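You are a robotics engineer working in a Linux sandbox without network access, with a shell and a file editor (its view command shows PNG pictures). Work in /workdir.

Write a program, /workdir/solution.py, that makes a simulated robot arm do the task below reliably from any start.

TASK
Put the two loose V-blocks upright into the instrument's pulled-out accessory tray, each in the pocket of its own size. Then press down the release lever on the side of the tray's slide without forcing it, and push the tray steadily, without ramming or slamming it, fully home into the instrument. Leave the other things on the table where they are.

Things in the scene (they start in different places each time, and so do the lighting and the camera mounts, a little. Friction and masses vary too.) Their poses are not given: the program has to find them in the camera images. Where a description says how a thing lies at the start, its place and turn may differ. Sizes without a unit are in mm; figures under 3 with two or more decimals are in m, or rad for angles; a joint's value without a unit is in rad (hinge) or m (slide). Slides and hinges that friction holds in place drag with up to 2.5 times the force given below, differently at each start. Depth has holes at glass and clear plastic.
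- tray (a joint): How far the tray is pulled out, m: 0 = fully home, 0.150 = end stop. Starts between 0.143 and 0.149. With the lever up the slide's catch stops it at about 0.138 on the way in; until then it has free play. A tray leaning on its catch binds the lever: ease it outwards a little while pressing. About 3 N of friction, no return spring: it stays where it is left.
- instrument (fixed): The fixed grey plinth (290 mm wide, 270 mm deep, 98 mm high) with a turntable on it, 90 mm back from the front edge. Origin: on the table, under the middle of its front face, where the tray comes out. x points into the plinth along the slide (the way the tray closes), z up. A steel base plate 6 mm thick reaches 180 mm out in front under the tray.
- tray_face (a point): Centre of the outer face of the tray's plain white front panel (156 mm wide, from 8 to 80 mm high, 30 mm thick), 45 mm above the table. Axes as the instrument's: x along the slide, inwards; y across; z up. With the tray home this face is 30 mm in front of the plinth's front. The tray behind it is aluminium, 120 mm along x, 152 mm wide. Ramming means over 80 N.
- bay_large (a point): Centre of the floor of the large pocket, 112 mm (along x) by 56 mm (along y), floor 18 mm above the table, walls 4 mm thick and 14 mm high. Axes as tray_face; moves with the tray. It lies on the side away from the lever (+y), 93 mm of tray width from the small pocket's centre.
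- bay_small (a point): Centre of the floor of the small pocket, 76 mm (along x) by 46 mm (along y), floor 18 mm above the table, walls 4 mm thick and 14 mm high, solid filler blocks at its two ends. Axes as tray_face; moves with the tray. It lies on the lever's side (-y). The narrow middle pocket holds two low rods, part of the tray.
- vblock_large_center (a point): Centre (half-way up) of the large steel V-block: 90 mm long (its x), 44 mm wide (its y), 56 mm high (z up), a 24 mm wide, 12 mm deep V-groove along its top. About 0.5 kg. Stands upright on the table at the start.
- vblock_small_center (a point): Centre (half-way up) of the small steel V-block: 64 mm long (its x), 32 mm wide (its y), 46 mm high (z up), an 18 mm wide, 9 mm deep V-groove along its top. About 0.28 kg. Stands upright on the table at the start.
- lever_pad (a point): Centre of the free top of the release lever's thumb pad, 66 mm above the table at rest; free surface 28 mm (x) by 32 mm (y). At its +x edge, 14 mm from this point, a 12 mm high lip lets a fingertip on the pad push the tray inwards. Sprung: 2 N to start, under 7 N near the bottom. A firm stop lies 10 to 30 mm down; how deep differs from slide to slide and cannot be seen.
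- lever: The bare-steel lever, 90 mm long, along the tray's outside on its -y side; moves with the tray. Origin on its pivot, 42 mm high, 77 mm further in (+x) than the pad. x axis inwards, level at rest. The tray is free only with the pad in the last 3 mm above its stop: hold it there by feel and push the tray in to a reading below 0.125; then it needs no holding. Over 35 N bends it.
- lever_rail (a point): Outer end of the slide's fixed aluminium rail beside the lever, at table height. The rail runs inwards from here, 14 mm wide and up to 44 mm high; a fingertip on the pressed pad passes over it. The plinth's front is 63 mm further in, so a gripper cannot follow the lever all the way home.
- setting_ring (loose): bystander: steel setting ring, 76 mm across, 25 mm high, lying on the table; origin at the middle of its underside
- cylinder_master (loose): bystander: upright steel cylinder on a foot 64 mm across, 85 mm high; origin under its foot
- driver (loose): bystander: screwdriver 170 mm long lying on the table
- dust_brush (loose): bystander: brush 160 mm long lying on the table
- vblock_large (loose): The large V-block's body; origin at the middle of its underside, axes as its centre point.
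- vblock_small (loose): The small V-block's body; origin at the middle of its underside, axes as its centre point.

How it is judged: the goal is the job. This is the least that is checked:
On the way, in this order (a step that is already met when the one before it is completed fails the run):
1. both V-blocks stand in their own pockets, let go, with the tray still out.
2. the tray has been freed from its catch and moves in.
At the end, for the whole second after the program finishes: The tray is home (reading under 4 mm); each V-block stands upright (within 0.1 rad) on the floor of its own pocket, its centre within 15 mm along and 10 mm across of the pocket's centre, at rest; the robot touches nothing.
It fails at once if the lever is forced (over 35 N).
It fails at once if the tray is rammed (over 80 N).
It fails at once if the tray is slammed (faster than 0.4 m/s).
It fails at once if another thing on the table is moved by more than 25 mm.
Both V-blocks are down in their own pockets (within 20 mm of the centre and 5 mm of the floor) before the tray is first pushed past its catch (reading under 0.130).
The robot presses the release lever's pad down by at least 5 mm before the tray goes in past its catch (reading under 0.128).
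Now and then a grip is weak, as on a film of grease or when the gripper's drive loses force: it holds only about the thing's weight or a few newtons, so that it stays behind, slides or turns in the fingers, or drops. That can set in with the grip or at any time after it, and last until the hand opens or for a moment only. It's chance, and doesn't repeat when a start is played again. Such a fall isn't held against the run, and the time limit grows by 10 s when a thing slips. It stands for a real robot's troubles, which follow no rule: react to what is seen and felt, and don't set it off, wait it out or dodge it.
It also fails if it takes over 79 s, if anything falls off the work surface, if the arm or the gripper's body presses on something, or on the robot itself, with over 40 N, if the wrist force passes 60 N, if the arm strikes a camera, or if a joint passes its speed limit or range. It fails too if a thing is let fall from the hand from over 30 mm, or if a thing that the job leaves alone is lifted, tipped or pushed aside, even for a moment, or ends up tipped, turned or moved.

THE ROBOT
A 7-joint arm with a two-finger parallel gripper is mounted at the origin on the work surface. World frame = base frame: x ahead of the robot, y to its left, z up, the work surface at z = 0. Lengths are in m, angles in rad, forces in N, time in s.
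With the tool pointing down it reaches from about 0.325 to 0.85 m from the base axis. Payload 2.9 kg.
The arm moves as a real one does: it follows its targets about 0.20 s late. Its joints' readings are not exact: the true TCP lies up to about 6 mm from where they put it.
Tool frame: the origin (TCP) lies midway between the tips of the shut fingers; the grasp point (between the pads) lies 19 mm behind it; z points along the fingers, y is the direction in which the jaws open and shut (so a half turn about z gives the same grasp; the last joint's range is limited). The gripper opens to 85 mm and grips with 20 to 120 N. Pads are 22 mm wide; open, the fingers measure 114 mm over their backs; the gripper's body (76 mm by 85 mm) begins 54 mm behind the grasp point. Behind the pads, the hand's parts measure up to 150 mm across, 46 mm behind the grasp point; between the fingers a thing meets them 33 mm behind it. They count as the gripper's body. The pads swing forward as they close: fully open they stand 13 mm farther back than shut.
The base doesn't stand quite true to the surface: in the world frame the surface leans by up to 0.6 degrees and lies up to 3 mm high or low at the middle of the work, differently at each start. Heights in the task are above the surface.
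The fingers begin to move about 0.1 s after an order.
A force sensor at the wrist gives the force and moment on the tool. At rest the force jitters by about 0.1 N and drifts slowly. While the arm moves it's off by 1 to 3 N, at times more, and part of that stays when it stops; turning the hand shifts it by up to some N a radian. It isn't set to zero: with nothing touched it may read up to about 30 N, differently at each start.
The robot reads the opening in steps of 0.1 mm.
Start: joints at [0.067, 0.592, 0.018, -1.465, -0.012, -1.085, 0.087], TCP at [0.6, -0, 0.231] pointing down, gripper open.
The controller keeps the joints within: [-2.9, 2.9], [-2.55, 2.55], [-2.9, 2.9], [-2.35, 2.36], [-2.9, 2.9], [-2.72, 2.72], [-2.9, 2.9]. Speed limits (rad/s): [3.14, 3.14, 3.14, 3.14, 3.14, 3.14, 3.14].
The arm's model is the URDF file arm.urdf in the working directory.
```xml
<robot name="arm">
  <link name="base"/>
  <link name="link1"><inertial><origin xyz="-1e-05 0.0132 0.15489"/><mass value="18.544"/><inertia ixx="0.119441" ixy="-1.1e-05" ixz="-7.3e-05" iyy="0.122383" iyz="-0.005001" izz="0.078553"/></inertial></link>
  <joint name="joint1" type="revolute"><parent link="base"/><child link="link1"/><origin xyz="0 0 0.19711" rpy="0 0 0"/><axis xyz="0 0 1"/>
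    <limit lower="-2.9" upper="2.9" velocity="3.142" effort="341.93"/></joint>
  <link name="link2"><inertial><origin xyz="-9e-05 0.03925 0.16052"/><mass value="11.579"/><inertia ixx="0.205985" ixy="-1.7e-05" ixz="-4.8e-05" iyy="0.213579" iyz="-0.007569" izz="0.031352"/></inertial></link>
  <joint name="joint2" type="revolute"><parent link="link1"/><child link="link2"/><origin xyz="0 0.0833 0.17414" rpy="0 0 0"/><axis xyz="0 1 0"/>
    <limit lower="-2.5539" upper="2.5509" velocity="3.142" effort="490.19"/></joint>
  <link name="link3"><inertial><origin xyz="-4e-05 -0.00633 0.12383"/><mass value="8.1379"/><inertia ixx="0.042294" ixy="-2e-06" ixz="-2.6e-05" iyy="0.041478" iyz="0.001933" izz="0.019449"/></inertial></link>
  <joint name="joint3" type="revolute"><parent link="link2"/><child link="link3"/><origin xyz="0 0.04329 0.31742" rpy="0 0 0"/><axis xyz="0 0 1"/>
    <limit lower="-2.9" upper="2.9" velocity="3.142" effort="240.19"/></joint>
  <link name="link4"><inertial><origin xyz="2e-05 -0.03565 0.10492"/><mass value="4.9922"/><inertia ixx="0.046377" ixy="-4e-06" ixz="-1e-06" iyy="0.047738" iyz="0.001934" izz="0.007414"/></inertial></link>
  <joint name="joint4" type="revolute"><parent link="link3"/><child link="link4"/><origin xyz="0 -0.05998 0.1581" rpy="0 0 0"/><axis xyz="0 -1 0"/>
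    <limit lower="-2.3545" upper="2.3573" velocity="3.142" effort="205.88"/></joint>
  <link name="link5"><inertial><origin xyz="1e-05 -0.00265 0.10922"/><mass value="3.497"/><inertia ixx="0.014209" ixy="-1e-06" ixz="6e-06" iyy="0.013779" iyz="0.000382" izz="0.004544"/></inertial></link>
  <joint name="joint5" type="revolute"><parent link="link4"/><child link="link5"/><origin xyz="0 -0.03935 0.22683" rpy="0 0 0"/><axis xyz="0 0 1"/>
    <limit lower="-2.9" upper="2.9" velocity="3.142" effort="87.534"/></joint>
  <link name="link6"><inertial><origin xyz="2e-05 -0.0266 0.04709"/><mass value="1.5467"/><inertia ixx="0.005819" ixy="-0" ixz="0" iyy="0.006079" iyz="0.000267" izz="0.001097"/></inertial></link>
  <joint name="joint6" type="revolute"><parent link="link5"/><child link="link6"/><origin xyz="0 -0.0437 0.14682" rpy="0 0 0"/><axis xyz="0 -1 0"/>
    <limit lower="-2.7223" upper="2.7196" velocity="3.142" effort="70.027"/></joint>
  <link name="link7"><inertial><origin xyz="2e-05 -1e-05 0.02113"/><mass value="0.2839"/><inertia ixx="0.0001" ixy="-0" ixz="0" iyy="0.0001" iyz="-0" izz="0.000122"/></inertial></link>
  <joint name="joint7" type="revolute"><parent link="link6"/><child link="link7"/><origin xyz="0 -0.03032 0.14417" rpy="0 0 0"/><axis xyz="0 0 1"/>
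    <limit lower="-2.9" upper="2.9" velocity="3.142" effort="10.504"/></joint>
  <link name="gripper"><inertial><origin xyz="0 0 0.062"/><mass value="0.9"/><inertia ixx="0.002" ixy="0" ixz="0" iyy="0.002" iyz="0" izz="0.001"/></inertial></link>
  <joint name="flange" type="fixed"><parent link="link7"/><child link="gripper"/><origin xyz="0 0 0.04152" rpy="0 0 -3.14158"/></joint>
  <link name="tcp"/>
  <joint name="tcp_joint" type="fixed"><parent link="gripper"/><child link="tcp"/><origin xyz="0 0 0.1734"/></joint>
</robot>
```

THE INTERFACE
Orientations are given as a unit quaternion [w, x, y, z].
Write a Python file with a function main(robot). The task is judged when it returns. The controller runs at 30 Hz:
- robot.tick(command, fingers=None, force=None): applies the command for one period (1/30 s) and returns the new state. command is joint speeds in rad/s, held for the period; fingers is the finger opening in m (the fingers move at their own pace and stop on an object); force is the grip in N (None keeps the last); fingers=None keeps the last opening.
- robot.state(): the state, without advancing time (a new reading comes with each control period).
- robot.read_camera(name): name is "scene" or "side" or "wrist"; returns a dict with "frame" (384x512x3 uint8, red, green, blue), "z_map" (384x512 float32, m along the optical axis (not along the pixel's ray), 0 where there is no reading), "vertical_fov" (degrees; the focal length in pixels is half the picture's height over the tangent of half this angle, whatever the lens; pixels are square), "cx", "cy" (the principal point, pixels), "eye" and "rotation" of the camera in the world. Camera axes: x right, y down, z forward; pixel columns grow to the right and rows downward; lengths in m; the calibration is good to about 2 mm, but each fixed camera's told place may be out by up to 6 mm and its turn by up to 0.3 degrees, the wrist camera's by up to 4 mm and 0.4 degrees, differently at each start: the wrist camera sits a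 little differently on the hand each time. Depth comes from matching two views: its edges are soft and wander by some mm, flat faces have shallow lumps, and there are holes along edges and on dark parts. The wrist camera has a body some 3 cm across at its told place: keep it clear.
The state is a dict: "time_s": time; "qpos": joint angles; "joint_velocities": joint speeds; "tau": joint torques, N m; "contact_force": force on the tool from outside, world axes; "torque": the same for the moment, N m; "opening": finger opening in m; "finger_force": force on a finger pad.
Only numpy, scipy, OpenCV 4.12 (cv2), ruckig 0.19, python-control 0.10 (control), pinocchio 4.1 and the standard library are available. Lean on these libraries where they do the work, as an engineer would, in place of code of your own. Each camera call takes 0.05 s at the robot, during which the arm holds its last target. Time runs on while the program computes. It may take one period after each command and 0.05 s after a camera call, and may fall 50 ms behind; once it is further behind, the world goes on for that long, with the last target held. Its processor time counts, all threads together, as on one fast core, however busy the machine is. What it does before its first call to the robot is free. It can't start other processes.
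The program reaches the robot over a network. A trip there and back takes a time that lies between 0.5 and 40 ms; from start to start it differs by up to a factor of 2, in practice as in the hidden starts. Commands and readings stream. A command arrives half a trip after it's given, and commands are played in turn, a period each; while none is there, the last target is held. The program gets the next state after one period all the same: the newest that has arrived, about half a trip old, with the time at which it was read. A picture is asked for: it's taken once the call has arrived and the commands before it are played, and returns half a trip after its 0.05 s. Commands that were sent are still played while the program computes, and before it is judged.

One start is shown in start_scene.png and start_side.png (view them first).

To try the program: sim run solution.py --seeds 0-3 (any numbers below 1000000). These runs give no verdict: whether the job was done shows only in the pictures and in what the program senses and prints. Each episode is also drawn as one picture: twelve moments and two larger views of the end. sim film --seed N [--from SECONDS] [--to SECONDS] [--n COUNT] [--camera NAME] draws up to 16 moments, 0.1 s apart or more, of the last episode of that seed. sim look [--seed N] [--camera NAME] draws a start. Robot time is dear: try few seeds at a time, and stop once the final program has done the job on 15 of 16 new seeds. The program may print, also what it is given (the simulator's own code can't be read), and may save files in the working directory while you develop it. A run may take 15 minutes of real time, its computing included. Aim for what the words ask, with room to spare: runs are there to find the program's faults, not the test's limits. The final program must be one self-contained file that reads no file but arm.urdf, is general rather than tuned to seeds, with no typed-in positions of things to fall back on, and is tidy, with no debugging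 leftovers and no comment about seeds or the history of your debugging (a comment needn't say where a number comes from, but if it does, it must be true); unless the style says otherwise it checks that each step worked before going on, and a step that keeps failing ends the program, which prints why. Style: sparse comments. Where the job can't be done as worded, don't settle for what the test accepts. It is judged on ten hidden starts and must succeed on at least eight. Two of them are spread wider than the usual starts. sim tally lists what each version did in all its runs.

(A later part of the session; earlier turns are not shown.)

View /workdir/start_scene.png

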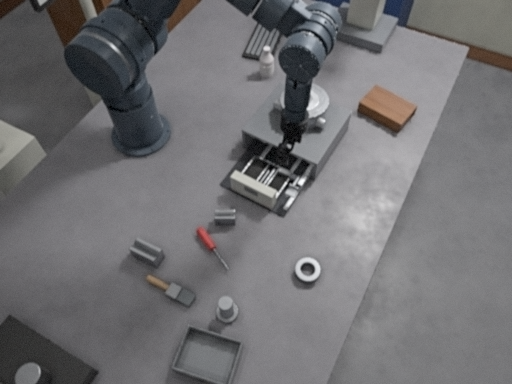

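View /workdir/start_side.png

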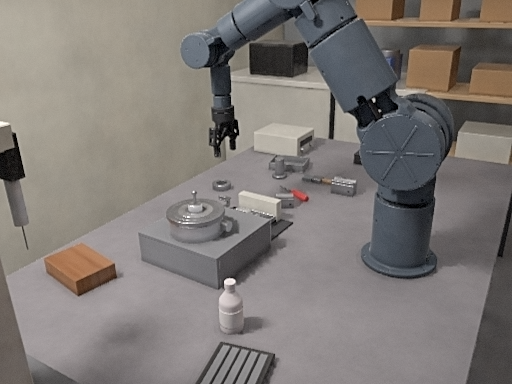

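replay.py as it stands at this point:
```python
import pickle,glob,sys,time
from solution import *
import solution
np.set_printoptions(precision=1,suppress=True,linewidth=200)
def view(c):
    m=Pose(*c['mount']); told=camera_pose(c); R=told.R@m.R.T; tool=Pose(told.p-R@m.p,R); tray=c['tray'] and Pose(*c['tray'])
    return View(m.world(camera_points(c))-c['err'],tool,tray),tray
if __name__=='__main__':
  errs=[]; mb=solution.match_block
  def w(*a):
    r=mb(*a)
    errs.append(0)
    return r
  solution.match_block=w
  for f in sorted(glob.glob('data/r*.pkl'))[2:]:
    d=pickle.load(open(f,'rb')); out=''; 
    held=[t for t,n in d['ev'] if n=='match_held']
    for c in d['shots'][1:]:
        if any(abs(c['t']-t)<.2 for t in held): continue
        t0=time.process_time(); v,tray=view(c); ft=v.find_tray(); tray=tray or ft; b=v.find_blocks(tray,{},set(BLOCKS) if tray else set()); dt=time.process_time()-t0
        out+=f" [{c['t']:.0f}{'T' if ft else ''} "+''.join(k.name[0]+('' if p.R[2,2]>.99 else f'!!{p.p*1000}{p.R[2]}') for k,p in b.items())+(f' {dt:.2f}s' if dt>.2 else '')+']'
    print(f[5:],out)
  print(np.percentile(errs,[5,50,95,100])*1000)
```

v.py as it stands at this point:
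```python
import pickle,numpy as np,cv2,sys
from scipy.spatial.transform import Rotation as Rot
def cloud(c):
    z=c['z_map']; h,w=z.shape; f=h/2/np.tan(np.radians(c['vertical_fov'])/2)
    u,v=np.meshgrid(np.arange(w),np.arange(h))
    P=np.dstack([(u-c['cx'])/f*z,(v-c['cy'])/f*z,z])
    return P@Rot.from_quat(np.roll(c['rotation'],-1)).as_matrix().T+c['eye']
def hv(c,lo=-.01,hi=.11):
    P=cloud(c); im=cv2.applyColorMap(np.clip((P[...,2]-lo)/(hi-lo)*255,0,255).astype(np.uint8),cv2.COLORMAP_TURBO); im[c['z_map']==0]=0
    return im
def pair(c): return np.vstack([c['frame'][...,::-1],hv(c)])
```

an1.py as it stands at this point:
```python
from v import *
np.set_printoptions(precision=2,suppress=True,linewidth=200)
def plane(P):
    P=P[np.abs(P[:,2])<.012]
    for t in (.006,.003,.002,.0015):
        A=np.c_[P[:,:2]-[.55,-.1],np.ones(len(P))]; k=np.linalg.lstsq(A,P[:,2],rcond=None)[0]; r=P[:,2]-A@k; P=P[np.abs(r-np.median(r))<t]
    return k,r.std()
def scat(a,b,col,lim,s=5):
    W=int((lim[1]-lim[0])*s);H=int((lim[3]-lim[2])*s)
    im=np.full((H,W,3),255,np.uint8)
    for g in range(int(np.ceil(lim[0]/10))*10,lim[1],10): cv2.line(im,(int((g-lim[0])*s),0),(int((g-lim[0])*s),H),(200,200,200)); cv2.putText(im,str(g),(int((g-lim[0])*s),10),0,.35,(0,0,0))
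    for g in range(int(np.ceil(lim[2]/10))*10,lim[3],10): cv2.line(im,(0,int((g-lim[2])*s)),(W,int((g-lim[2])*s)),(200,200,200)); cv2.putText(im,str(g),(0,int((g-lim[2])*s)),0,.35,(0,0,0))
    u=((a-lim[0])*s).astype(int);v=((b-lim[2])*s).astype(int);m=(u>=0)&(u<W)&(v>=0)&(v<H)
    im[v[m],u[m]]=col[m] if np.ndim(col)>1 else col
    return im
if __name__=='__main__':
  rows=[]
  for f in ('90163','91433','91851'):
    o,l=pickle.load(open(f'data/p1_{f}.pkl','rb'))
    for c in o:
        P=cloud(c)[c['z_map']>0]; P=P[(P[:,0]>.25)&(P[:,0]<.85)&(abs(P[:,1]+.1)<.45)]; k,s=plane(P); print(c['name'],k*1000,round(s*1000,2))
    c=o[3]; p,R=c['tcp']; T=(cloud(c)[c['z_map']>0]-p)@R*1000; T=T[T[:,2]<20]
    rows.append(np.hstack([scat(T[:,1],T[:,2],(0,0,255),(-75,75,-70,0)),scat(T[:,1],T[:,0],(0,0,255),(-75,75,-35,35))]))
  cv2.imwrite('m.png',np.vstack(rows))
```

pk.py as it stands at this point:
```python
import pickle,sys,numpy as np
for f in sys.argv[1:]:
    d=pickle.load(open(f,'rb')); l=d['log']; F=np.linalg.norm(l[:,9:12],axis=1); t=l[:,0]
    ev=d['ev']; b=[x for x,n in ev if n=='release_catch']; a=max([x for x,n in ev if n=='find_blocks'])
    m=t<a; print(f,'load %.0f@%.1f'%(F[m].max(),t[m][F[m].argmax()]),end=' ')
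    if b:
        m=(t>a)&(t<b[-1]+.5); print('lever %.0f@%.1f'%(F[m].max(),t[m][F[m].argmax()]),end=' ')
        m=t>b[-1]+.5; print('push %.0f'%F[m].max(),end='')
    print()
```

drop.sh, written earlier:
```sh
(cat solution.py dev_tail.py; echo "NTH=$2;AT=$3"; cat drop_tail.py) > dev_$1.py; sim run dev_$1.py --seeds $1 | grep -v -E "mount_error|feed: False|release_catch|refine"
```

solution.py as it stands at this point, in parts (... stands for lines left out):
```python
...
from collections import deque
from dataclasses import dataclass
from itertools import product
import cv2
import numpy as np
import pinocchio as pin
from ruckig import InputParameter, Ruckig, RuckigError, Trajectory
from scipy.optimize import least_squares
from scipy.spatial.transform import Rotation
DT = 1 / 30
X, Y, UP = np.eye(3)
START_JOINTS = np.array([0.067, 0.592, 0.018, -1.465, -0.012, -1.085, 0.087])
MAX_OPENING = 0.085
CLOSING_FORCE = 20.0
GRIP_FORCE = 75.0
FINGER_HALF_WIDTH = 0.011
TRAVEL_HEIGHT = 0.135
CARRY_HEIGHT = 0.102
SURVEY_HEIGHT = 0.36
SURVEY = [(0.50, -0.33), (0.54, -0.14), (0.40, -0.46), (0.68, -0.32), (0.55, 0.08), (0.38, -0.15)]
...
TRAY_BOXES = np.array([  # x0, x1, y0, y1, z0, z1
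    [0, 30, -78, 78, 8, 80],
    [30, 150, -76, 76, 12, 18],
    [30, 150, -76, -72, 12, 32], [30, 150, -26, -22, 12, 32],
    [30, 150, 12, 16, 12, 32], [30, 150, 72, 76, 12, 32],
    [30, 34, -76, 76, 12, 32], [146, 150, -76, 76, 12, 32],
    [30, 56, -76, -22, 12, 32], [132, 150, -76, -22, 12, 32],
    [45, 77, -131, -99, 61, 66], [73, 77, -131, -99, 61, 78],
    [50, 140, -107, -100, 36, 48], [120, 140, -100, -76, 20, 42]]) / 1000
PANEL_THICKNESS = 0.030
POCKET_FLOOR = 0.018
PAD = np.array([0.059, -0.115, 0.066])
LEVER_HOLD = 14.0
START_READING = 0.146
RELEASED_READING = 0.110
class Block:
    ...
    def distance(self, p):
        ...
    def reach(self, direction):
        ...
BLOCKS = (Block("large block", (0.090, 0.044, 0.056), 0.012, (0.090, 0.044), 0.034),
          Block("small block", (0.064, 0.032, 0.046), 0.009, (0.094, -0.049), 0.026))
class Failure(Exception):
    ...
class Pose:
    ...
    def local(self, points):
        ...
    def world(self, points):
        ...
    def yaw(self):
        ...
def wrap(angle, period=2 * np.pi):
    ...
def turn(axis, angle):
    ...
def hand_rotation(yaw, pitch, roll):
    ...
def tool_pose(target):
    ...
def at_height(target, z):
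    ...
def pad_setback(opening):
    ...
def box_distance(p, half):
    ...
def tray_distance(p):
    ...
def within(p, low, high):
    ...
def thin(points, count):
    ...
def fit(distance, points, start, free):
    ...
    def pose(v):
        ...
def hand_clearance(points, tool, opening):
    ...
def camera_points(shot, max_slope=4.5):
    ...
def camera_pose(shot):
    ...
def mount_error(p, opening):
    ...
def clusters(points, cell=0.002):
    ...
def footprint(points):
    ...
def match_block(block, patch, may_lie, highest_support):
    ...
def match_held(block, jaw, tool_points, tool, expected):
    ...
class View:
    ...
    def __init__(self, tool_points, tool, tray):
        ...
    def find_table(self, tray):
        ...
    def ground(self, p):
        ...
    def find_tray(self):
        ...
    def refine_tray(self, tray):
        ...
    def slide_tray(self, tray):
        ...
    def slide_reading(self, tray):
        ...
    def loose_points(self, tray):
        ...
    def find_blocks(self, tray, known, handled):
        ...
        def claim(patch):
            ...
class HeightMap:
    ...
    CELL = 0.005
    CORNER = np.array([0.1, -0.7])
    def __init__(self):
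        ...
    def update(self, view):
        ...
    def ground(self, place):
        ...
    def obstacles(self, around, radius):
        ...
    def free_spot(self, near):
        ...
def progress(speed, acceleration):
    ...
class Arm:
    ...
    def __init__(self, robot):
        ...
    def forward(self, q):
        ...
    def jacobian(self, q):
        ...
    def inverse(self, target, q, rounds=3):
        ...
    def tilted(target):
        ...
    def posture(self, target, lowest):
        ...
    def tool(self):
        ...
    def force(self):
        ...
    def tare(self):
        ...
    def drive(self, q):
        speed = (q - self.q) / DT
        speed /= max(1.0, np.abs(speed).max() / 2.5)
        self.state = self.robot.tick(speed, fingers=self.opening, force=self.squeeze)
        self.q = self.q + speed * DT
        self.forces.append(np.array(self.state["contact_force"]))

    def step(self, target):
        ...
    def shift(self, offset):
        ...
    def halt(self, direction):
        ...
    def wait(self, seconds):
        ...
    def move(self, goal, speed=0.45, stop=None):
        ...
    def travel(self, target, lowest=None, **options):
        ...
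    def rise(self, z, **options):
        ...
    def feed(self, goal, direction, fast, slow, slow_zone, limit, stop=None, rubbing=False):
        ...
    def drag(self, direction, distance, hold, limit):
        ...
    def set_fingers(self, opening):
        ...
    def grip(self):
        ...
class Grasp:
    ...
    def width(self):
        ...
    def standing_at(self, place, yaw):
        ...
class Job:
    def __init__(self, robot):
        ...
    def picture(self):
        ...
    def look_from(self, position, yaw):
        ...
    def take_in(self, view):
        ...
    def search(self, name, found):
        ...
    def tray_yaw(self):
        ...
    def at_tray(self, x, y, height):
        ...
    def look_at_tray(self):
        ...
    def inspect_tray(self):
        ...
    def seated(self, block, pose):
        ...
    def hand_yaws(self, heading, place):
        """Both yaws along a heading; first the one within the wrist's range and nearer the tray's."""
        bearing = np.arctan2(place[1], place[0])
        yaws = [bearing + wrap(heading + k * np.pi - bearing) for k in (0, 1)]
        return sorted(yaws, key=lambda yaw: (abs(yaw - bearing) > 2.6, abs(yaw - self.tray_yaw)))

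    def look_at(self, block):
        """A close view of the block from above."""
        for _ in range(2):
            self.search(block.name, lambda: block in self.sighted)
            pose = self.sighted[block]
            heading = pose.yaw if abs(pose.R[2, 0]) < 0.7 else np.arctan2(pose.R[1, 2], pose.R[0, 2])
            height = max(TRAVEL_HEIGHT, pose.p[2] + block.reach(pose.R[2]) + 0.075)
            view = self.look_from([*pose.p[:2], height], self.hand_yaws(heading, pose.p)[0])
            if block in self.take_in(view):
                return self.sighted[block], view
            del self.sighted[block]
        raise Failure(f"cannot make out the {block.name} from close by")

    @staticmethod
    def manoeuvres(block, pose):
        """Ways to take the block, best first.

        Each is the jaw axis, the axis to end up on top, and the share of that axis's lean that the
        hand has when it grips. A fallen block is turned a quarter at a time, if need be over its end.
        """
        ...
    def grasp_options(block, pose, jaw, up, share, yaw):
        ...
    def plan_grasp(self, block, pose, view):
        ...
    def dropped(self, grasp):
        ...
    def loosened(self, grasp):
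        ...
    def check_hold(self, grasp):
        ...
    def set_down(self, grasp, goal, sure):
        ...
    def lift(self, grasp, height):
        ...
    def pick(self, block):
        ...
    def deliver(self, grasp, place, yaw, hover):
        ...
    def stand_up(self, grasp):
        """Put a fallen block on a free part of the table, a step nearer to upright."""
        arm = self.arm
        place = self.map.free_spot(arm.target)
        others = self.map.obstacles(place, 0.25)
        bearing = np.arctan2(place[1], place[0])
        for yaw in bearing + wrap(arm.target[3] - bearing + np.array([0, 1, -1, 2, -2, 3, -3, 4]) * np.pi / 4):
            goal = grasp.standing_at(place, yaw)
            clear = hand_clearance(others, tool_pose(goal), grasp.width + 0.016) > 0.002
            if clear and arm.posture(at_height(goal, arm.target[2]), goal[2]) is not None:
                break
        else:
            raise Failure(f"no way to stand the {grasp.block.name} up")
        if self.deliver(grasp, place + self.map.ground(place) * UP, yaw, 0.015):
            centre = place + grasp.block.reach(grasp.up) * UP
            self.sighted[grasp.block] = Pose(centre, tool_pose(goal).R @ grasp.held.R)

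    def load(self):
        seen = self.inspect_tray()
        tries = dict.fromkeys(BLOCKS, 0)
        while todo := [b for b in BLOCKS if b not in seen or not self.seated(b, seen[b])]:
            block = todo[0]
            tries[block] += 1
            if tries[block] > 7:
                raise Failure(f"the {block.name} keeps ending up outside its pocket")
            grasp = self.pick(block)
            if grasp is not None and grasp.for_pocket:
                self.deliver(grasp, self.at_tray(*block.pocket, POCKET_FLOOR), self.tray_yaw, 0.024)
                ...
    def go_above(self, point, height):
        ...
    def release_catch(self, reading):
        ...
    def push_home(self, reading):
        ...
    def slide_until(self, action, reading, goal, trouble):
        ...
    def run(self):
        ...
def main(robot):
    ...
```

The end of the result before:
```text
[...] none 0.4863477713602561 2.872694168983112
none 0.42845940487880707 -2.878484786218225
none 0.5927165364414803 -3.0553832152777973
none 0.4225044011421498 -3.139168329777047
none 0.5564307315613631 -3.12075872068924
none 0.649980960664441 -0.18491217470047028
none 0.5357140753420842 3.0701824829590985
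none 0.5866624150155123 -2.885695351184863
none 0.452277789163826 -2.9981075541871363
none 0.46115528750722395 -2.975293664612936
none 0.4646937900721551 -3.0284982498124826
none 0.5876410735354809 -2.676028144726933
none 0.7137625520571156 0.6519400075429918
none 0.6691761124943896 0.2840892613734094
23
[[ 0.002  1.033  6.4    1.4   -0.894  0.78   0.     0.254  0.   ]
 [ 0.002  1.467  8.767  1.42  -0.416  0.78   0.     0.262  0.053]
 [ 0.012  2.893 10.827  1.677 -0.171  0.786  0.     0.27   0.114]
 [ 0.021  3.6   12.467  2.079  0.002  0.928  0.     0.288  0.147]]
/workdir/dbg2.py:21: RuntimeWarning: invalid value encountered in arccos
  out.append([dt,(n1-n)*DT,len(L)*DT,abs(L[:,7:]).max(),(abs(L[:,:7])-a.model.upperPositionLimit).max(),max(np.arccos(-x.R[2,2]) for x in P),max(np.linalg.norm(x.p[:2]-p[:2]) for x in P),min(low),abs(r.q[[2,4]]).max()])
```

```bash
cd /workdir; python3 - <<'E'
s=open('solution.py').read()
def rep(a,b,n=1):
    global s
    assert s.count(a)>=1,a
    s=s.replace(a,b)
def between(a,b,new):
    global s
    i=s.index(a); j=s.index(b,i); s=s[:i]+new+s[j:]
rep("        speed = (q - self.q) / DT\n","        limit = self.model.upperPositionLimit - 0.04\n        speed = (np.clip(q, -limit, limit) - self.q) / DT\n")
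between('        bearing = np.arctan2(place[1], place[0])\n        for yaw in bearing + wrap','    def load','''        bearing = np.arctan2(place[1], place[0])

        def outcome(yaw):
            R = tool_pose(grasp.standing_at(place, yaw)).R @ grasp.held.R
            return Pose(place + grasp.block.reach(grasp.up) * UP, R)

        def effort(yaw):
            """The next quarter turn is easiest about an axis that points at the arm's base."""
            pose = outcome(yaw)
            axis = pose.R[:, next(self.manoeuvres(grasp.block, pose))[0]]
            askew = abs(np.sin(np.arctan2(axis[1], axis[0]) - bearing)) * (pose.R[2, 2] < 0.7)
            return askew + 0.2 * abs(yaw - arm.target[3])

        for yaw in sorted(bearing + np.arange(-3, 4) * np.pi / 4, key=effort):
            goal = grasp.standing_at(place, yaw)
            clear = hand_clearance(others, tool_pose(goal), grasp.width + 0.016) > 0.002
            if clear and arm.posture(at_height(goal, arm.target[2]), goal[2]) is not None:
                break
        else:
            raise Failure(f"no way to stand the {grasp.block.name} up")
        if self.deliver(grasp, place + self.map.ground(place) * UP, yaw, 0.015):
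            self.sighted[grasp.block] = outcome(yaw)

''')
open('solution.py','w').write(s)
E
sh drop.sh 9 2 0.0 > o1.txt & sh drop.sh 2 1 -0.05 > o2.txt & sh drop.sh 13 1 0.0 >o3.txt & wait; cat o1.txt o2.txt o3.txt | cut -c1-190
```

```text
seed 9: ran (50.92 s, 0.57 s of it while the program computed)
  peaks (forces smoothed over 0.04 s; joint_speed as a share of its limit): {'wrist_N': 13.77, 'joint_speed': 0.52}
  printed:
      0.0 find_blocks: l P[ 507.8 -103.9   27.8] yaw117.7 tilt0.3 T[-119.4   18.2   27.8]
      1.9 find_blocks: 
      3.4 find_blocks: l P[ 505.4 -103.5   27.8] yaw117.5 tilt0.1 T[-118.4   21.1   27.8]
      3.4 plan_grasp: jaw1 up[0. 0. 1.] tgt[ 505.4 -103.5   19.4][-62.5   0.   -0. ] open62 held[ 0.   0.  -8.4] pocket=True
    the large block slips: putting it back to grip it anew
      6.3 match_held: P[-0.3  0.  -7.9] yaw-180.0 tilt0.5
      8.7 find_blocks: l P[ 507.  -103.2   27.7] yaw117.3 tilt0.1 T[-118.3   19.5   27.7]
      8.7 plan_grasp: jaw1 up[0. 0. 1.] tgt[ 507.  -103.2   19.3][-62.7  -0.    0. ] open62 held[ 0.   0.  -8.5] pocket=True
     11.9 match_held: P[-0.1  0.  -6.8] yaw180.0 tilt0.6
     12.6 match_held: P[-0.   0.  -6.8] yaw180.0 tilt0.7
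     14.8 match_held: P[ 0.3  0.  -6.8] yaw180.0 tilt0.7
     16.7 feed: True left [-0.   0.1 -4.3] F[-2.4  0.4  7.3]
     18.8 find_blocks: l P[461.3 101.5  45.5] yaw95.8 tilt0.3 T[90.2 43.4 45.5]
     20.8 find_blocks: s P[ 353.  -340.7   22.9] yaw117.2 tilt0.3 T[-338.1  197.7   22.9]
     22.3 find_blocks: s P[ 353.2 -340.4   22.9] yaw115.9 tilt0.5 T[-337.8  197.5   22.9]
     22.3 plan_grasp: jaw1 up[0. 0. 1.] tgt[ 353.2 -340.4   18.9][-64.1  -0.    0. ] open50 held[ 0.  0. -4.] pocket=True
     25.4 match_held: P[-0.4  0.  -2.4] yaw-180.0 tilt0.7
     26.2 match_held: P[-0.5  0.  -2.4] yaw-180.0 tilt0.7
    DROP at 27.675 0.0042785457839971735
     28.2 match_held: P[-20.9  -0.  -19.7] yaw-180.0 tilt0.3
    the small block fell from the hand
     29.7 find_blocks: l P[461.2 101.8  45.6] yaw96.0 tilt0.4 T[90.1 43.6 45.6]
     31.1 find_blocks: l P[461.7  98.1  45.7] yaw96.3 tilt0.6 T[86.3 43.6 45.7] | s P[559.  127.4  46.6] yaw32.0 tilt89.6 T[105.8 -56.2  46.6]
     33.4 find_blocks: l P[461.5 104.   45.6] yaw96.0 tilt0.4 T[92.2 43.1 45.6] | s P[558.4 132.4  46.9] yaw31.7 tilt89.7 T[110.9 -56.   46.9]
     33.4 plan_grasp: jaw2 up[-0. -1. -0.] tgt[544.8 123.9  47.6][31.9 -0.   0. ] open58 held[16.   0.   0.7] pocket=False
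     36.6 match_held: P[18.9 -0.   1.5] yaw-0.0 tilt90.0
     37.4 match_held: P[18.9 -0.   1.5] yaw-0.0 tilt90.0
     39.6 match_held: P[19.1 -0.   1.5] yaw-0.0 tilt90.0
     41.1 feed: True left [-0.1  0.7 -4.6] F[-1.2  0.3  7.2]
     43.7 find_blocks: s P[612.2 -91.9  15.8] yaw172.0 tilt89.9 T[-117.6  -87.4   15.8]
     43.7 plan_grasp: jaw0 up[0. 0. 1.] tgt[ 608.7 -116.2   13.8][-98. -45.   0.] open82 held[-16.    0.  -18.8] pocket=False
     48.8 match_held: P[-18.   -0.  -18.7] yaw90.0 tilt45.9
     49.6 match_held: P[-18.   -0.  -18.8] yaw90.0 tilt45.7
    stopped: no way to stand the small block up
    dips [np.float64(5.9)]
    log data/r26047909.pkl
seed 9 drawn, picture: /workdir/pics/film_36_9.png
1 run
seed 2: stopped at 79.00 s: out of time (79.0 s, 0.42 s of it while the program computed)
  peaks (forces smoothed over 0.04 s; joint_speed as a share of its limit): {'wrist_N': 44.78, 'joint_speed': 0.49}
  printed:
      0.0 find_blocks: l P[ 589.5 -226.5   27.9] yaw37.5 tilt0.5 T[-173.   -45.4   27.9]
      2.1 find_blocks: 
      3.7 find_blocks: l P[ 589.8 -226.3   27.9] yaw37.9 tilt0.3 T[-173.8  -45.5   27.9]
      3.7 plan_grasp: jaw1 up[0. 0. 1.] tgt[ 589.8 -226.3   19.4][-142.1    0.     0. ] open62 held[ 0.   0.  -8.5] pocket=True
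      6.9 match_held: P[-0.1 -0.  -7.9] yaw-180.0 tilt0.1
      7.6 match_held: P[-0.  -0.  -7.8] yaw-180.0 tilt0.1
    DROP at 8.7 -0.0383931897126881
      9.3 match_held: P[ 39.8   0.  -51.8] yaw-180.0 tilt87.2
    the large block fell from the hand
     10.7 find_blocks: l P[436.8  36.3  25.9] yaw7.7 tilt88.5 T[ 58.  149.6  25.9]
     12.9 find_blocks: l P[437.6  33.7  25.9] yaw7.7 tilt88.8 T[ 55.5 148.4  25.9]
     12.9 plan_grasp: jaw2 up[-0. -1. -0.] tgt[437.6  33.7  12.9][ 7.6 -0.  -0. ] open75 held[  0.   0. -13.] pocket=False
     16.2 match_held: P[ -0.8  -0.  -11.5] yaw0.0 tilt90.0
     17.0 match_held: P[ -0.9  -0.  -11.5] yaw0.0 tilt90.0
     19.3 match_held: P[ -0.8  -0.  -11.4] yaw0.0 tilt90.0
     20.7 feed: True left [-0.2  0.2 -5.4] F[-1.2  1.3  9.3]
     24.6 find_blocks: l P[ 589.4 -122.2   21.9] yaw78.1 tilt89.7 T[-71.7 -28.1  21.9]
     24.6 plan_grasp: jaw2 up[-1. -0. -0.] tgt[ 588.1 -128.3   28.1][-101.9   45.    -0. ] open74 held[0.  0.  8.8] pocket=False
     28.8 match_held: P[ 1.6  0.  11.6] yaw180.0 tilt90.0
     29.5 match_held: P[ 1.7  0.  11.7] yaw180.0 tilt90.0
     33.6 match_held: P[ 1.4  0.  11.7] yaw180.0 tilt90.0
     35.3 feed: True left [-1.7  1.  -3.6] F[-1.  -0.9  7.7]
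     39.2 find_blocks: l P[ 679.4 -143.5   44.9] yaw-24.6 tilt89.8 T[ -77.1 -120.5   44.9]
     39.2 plan_grasp: jaw1 up[-1. -0. -0.] tgt[ 679.4 -143.5   53.5][-57.  -0.   0.] open62 held[0.  0.  8.6] pocket=False
     42.4 match_held: P[-0.3  0.   9.8] yaw0.0 tilt89.7
     43.1 match_held: P[-0.5  0.   9.8] yaw180.0 tilt90.0
     45.4 match_held: P[-0.3  0.   9.8] yaw0.0 tilt89.9
     46.9 feed: True left [-0.1  0.3 -5.2] F[-1.2  1.5 13. ]
     48.8 find_blocks: s P[ 413.1 -210.3   23. ] yaw164.9 tilt0.3 T[-189.1  130.2   23. ] | l P[ 563.  -208.7   44.8] yaw-106.7 tilt89.8 T[-161.5  -17.2   44.8]
     48.8 plan_grasp: jaw1 up[0. 0. 1.] tgt[ 560.8 -214.8   51.3][-110.4   44.9    0. ] open62 held[0.  0.  9.1] pocket=False
     53.1 match_held: P[-10.4   0.   -1.7] yaw-0.0 tilt45.1
     53.8 match_held: P[-3.2  0.   5.2] yaw-0.0 tilt44.6
    the large block slips: putting it back to grip it anew
     54.8 match_held: P[-21.    0.  -12.3] yaw-0.0 tilt44.9
     56.4 feed: True left [ -0.2   1.1 -27.7] F[-2.  -1.  12.2]
     58.8 find_blocks: s P[ 413.7 -210.1   22.9] yaw166.0 tilt0.6 T[-188.8  129.6   22.9] | l P[ 565.7 -209.8   44.9] yaw154.2 tilt90.0 T[-162.1  -20.    44.9]
     58.8 plan_grasp: jaw1 up[0. 0. 1.] tgt[ 563.5 -215.9   51.3][-109.5   45.    -0. ] open62 held[0.  0.  9.1] pocket=False
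     63.1 match_held: P[-10.4   0.   -1.6] yaw-0.0 tilt44.9
     63.8 match_held: P[-21.1   0.  -12.2] yaw-0.0 tilt44.9
     66.4 match_held: P[-7.4  0.   1.7] yaw-0.0 tilt45.2
     68.4 feed: True left [-1.1 -2.1 -6.3] F[-0.6  0.7  6. ]
     70.8 find_blocks: l P[ 645.2 -159.4   27.9] yaw77.3 tilt0.2 T[-98.7 -89.5  27.9]
     70.8 plan_grasp: jaw1 up[0. 0. 1.] tgt[ 645.2 -159.4   19.4][-102.7    0.    -0. ] open62 held[ 0.   0.  -8.5] pocket=True
     74.0 match_held: P[-1.6  0.  -7.2] yaw180.0 tilt0.1
     74.8 match_held: P[-1.6  0.  -7.3] yaw180.0 tilt0.2
     77.0 match_held: P[-1.5  0.  -7.2] yaw180.0 tilt0.1
     78.8 feed: True left [ 0.   0.1 -5. ] F[-2.2  1.3  9.5]
    dips []
    log data/r26071012.pkl
seed 2 drawn, picture: /workdir/pics/film_37_2.png
1 run
seed 13: ran (57.15 s, 0.46 s of it while the program computed)
  peaks (forces smoothed over 0.04 s; joint_speed as a share of its limit): {'wrist_N': 32.9, 'joint_speed': 0.34}
  printed:
      0.0 find_blocks: s P[ 546.  -217.8   23.1] yaw59.5 tilt0.6
      1.9 find_blocks: l P[ 527.5 -332.9   28.1] yaw40.1 tilt0.6 T[-232.2   -0.4   28.1] | s P[ 543.9 -219.7   22.8] yaw60.7 tilt1.4 T[-117.9   -5.6   22.8]
      3.7 find_blocks: 
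      5.4 find_blocks: l P[ 529.9 -328.2   28.2] yaw40.3 tilt0.0 T[-230.6   -3.7   28.2]
      5.4 plan_grasp: jaw1 up[0. 0. 1.] tgt[ 529.9 -328.2   19.7][-139.7   -0.     0. ] open62 held[ 0.   0.  -8.5] pocket=True
      8.6 match_held: P[-0.5 -0.  -8. ] yaw-180.0 tilt0.6
      9.3 match_held: P[-0.4 -0.  -8.1] yaw-180.0 tilt0.7
    DROP at 10.6083 0.009929725948122586
     11.2 match_held: P[-34.1  -0.  -20.7] yaw-180.0 tilt1.6
    the large block fell from the hand
     12.8 find_blocks: l P[516.9 -11.4  67.2] yaw84.0 tilt36.8 T[81.7 41.7 67.2]
     13.9 find_blocks: l P[516.9 -11.4  67.2] yaw83.9 tilt36.6 T[81.7 41.7 67.2]
     13.9 plan_grasp: jaw1 up[0. 0. 1.] tgt[516.3 -16.4  60.4][-96.2 -36.6  -0. ] open62 held[ 0.   0.  -8.5] pocket=True
     18.5 match_held: P[-1.8 -0.  -9.4] yaw-180.0 tilt0.2
     19.2 match_held: P[-2.2 -0.  -9.7] yaw-180.0 tilt0.0
     21.3 match_held: P[-2.1 -0.  -9.5] yaw-180.0 tilt0.2
     22.9 feed: True left [-0.1 -0.  -6.2] F[-1.3  1.5  8.7]
     25.1 find_blocks: l P[515.6  -3.3  46.2] yaw83.8 tilt0.3 T[90.6 44.3 46.2]
     26.6 find_blocks: s P[ 543.8 -218.1   23.1] yaw60.7 tilt0.7 T[-120.1   -6.6   23.1]
     26.6 plan_grasp: jaw1 up[0. 0. 1.] tgt[ 543.8 -218.1   19.1][-119.3    0.    -0. ] open51 held[ 0.  0. -4.] pocket=True
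     29.7 match_held: P[-0.9  0.  -3.4] yaw180.0 tilt0.4
     30.4 match_held: P[-1.   0.  -3.4] yaw180.0 tilt0.5
     32.6 match_held: P[-0.8  0.  -3.3] yaw180.0 tilt0.8
     34.3 feed: True left [-0.4  0.  -6. ] F[-5.9  1.7 11.1]
     36.3 find_blocks: l P[515.4  -3.2  46.2] yaw83.8 tilt0.2 T[90.7 44.3 46.2] | s P[609.7  -9.8  41.2] yaw84.3 tilt0.7 T[ 94.3 -50.2  41.2]
     41.6 feed: True left [ -1.2  -4.  -22.2] F[-3.3  3.6 11.6]
     44.6 drag: True
     46.9 slide_reading: 112.7
     53.6 feed: True left [3.2 9.8 1. ] F[ -0.6 -17.   -3.7]
     55.8 slide_reading: 0.2
    done: both blocks are in their pockets and the tray is home
    dips []
    log data/r26044858.pkl
seed 13 drawn, picture: /workdir/pics/film_35_13.png
1 run
```

```bash
cd /workdir; cat > dbg3.py <<'E'
from replay import *
from v import pair
from an1 import scat
d=pickle.load(open('data/r26071012.pkl','rb')); S=d['shots']; T=np.array([c['t'] for c in S])
at=lambda t:S[np.argmin(abs(T-t))]
ims=[]
for t in (28.8,53.1,53.8):
    c=at(t); P=(Pose(*c['mount']).world(camera_points(c))-c['err'])*1000; m=abs(P[:,1])<21
    ims.append(np.vstack([c['frame'][...,::-1],scat(P[m,0],P[m,2],(0,0,255),(-64,64,-70,60),4)]))
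cv2.imwrite('m.png',np.hstack(ims))
E
python3 dbg3.py; python3 pk.py data/r26071012.pkl data/r26044858.pkl data/r26047909.pkl
```

View /workdir/m.png

```text
data/r26071012.pkl load 47@6.4 
data/r26044858.pkl load 34@8.2 lever 21@44.6 push 18
data/r26047909.pkl load 20@16.8
```

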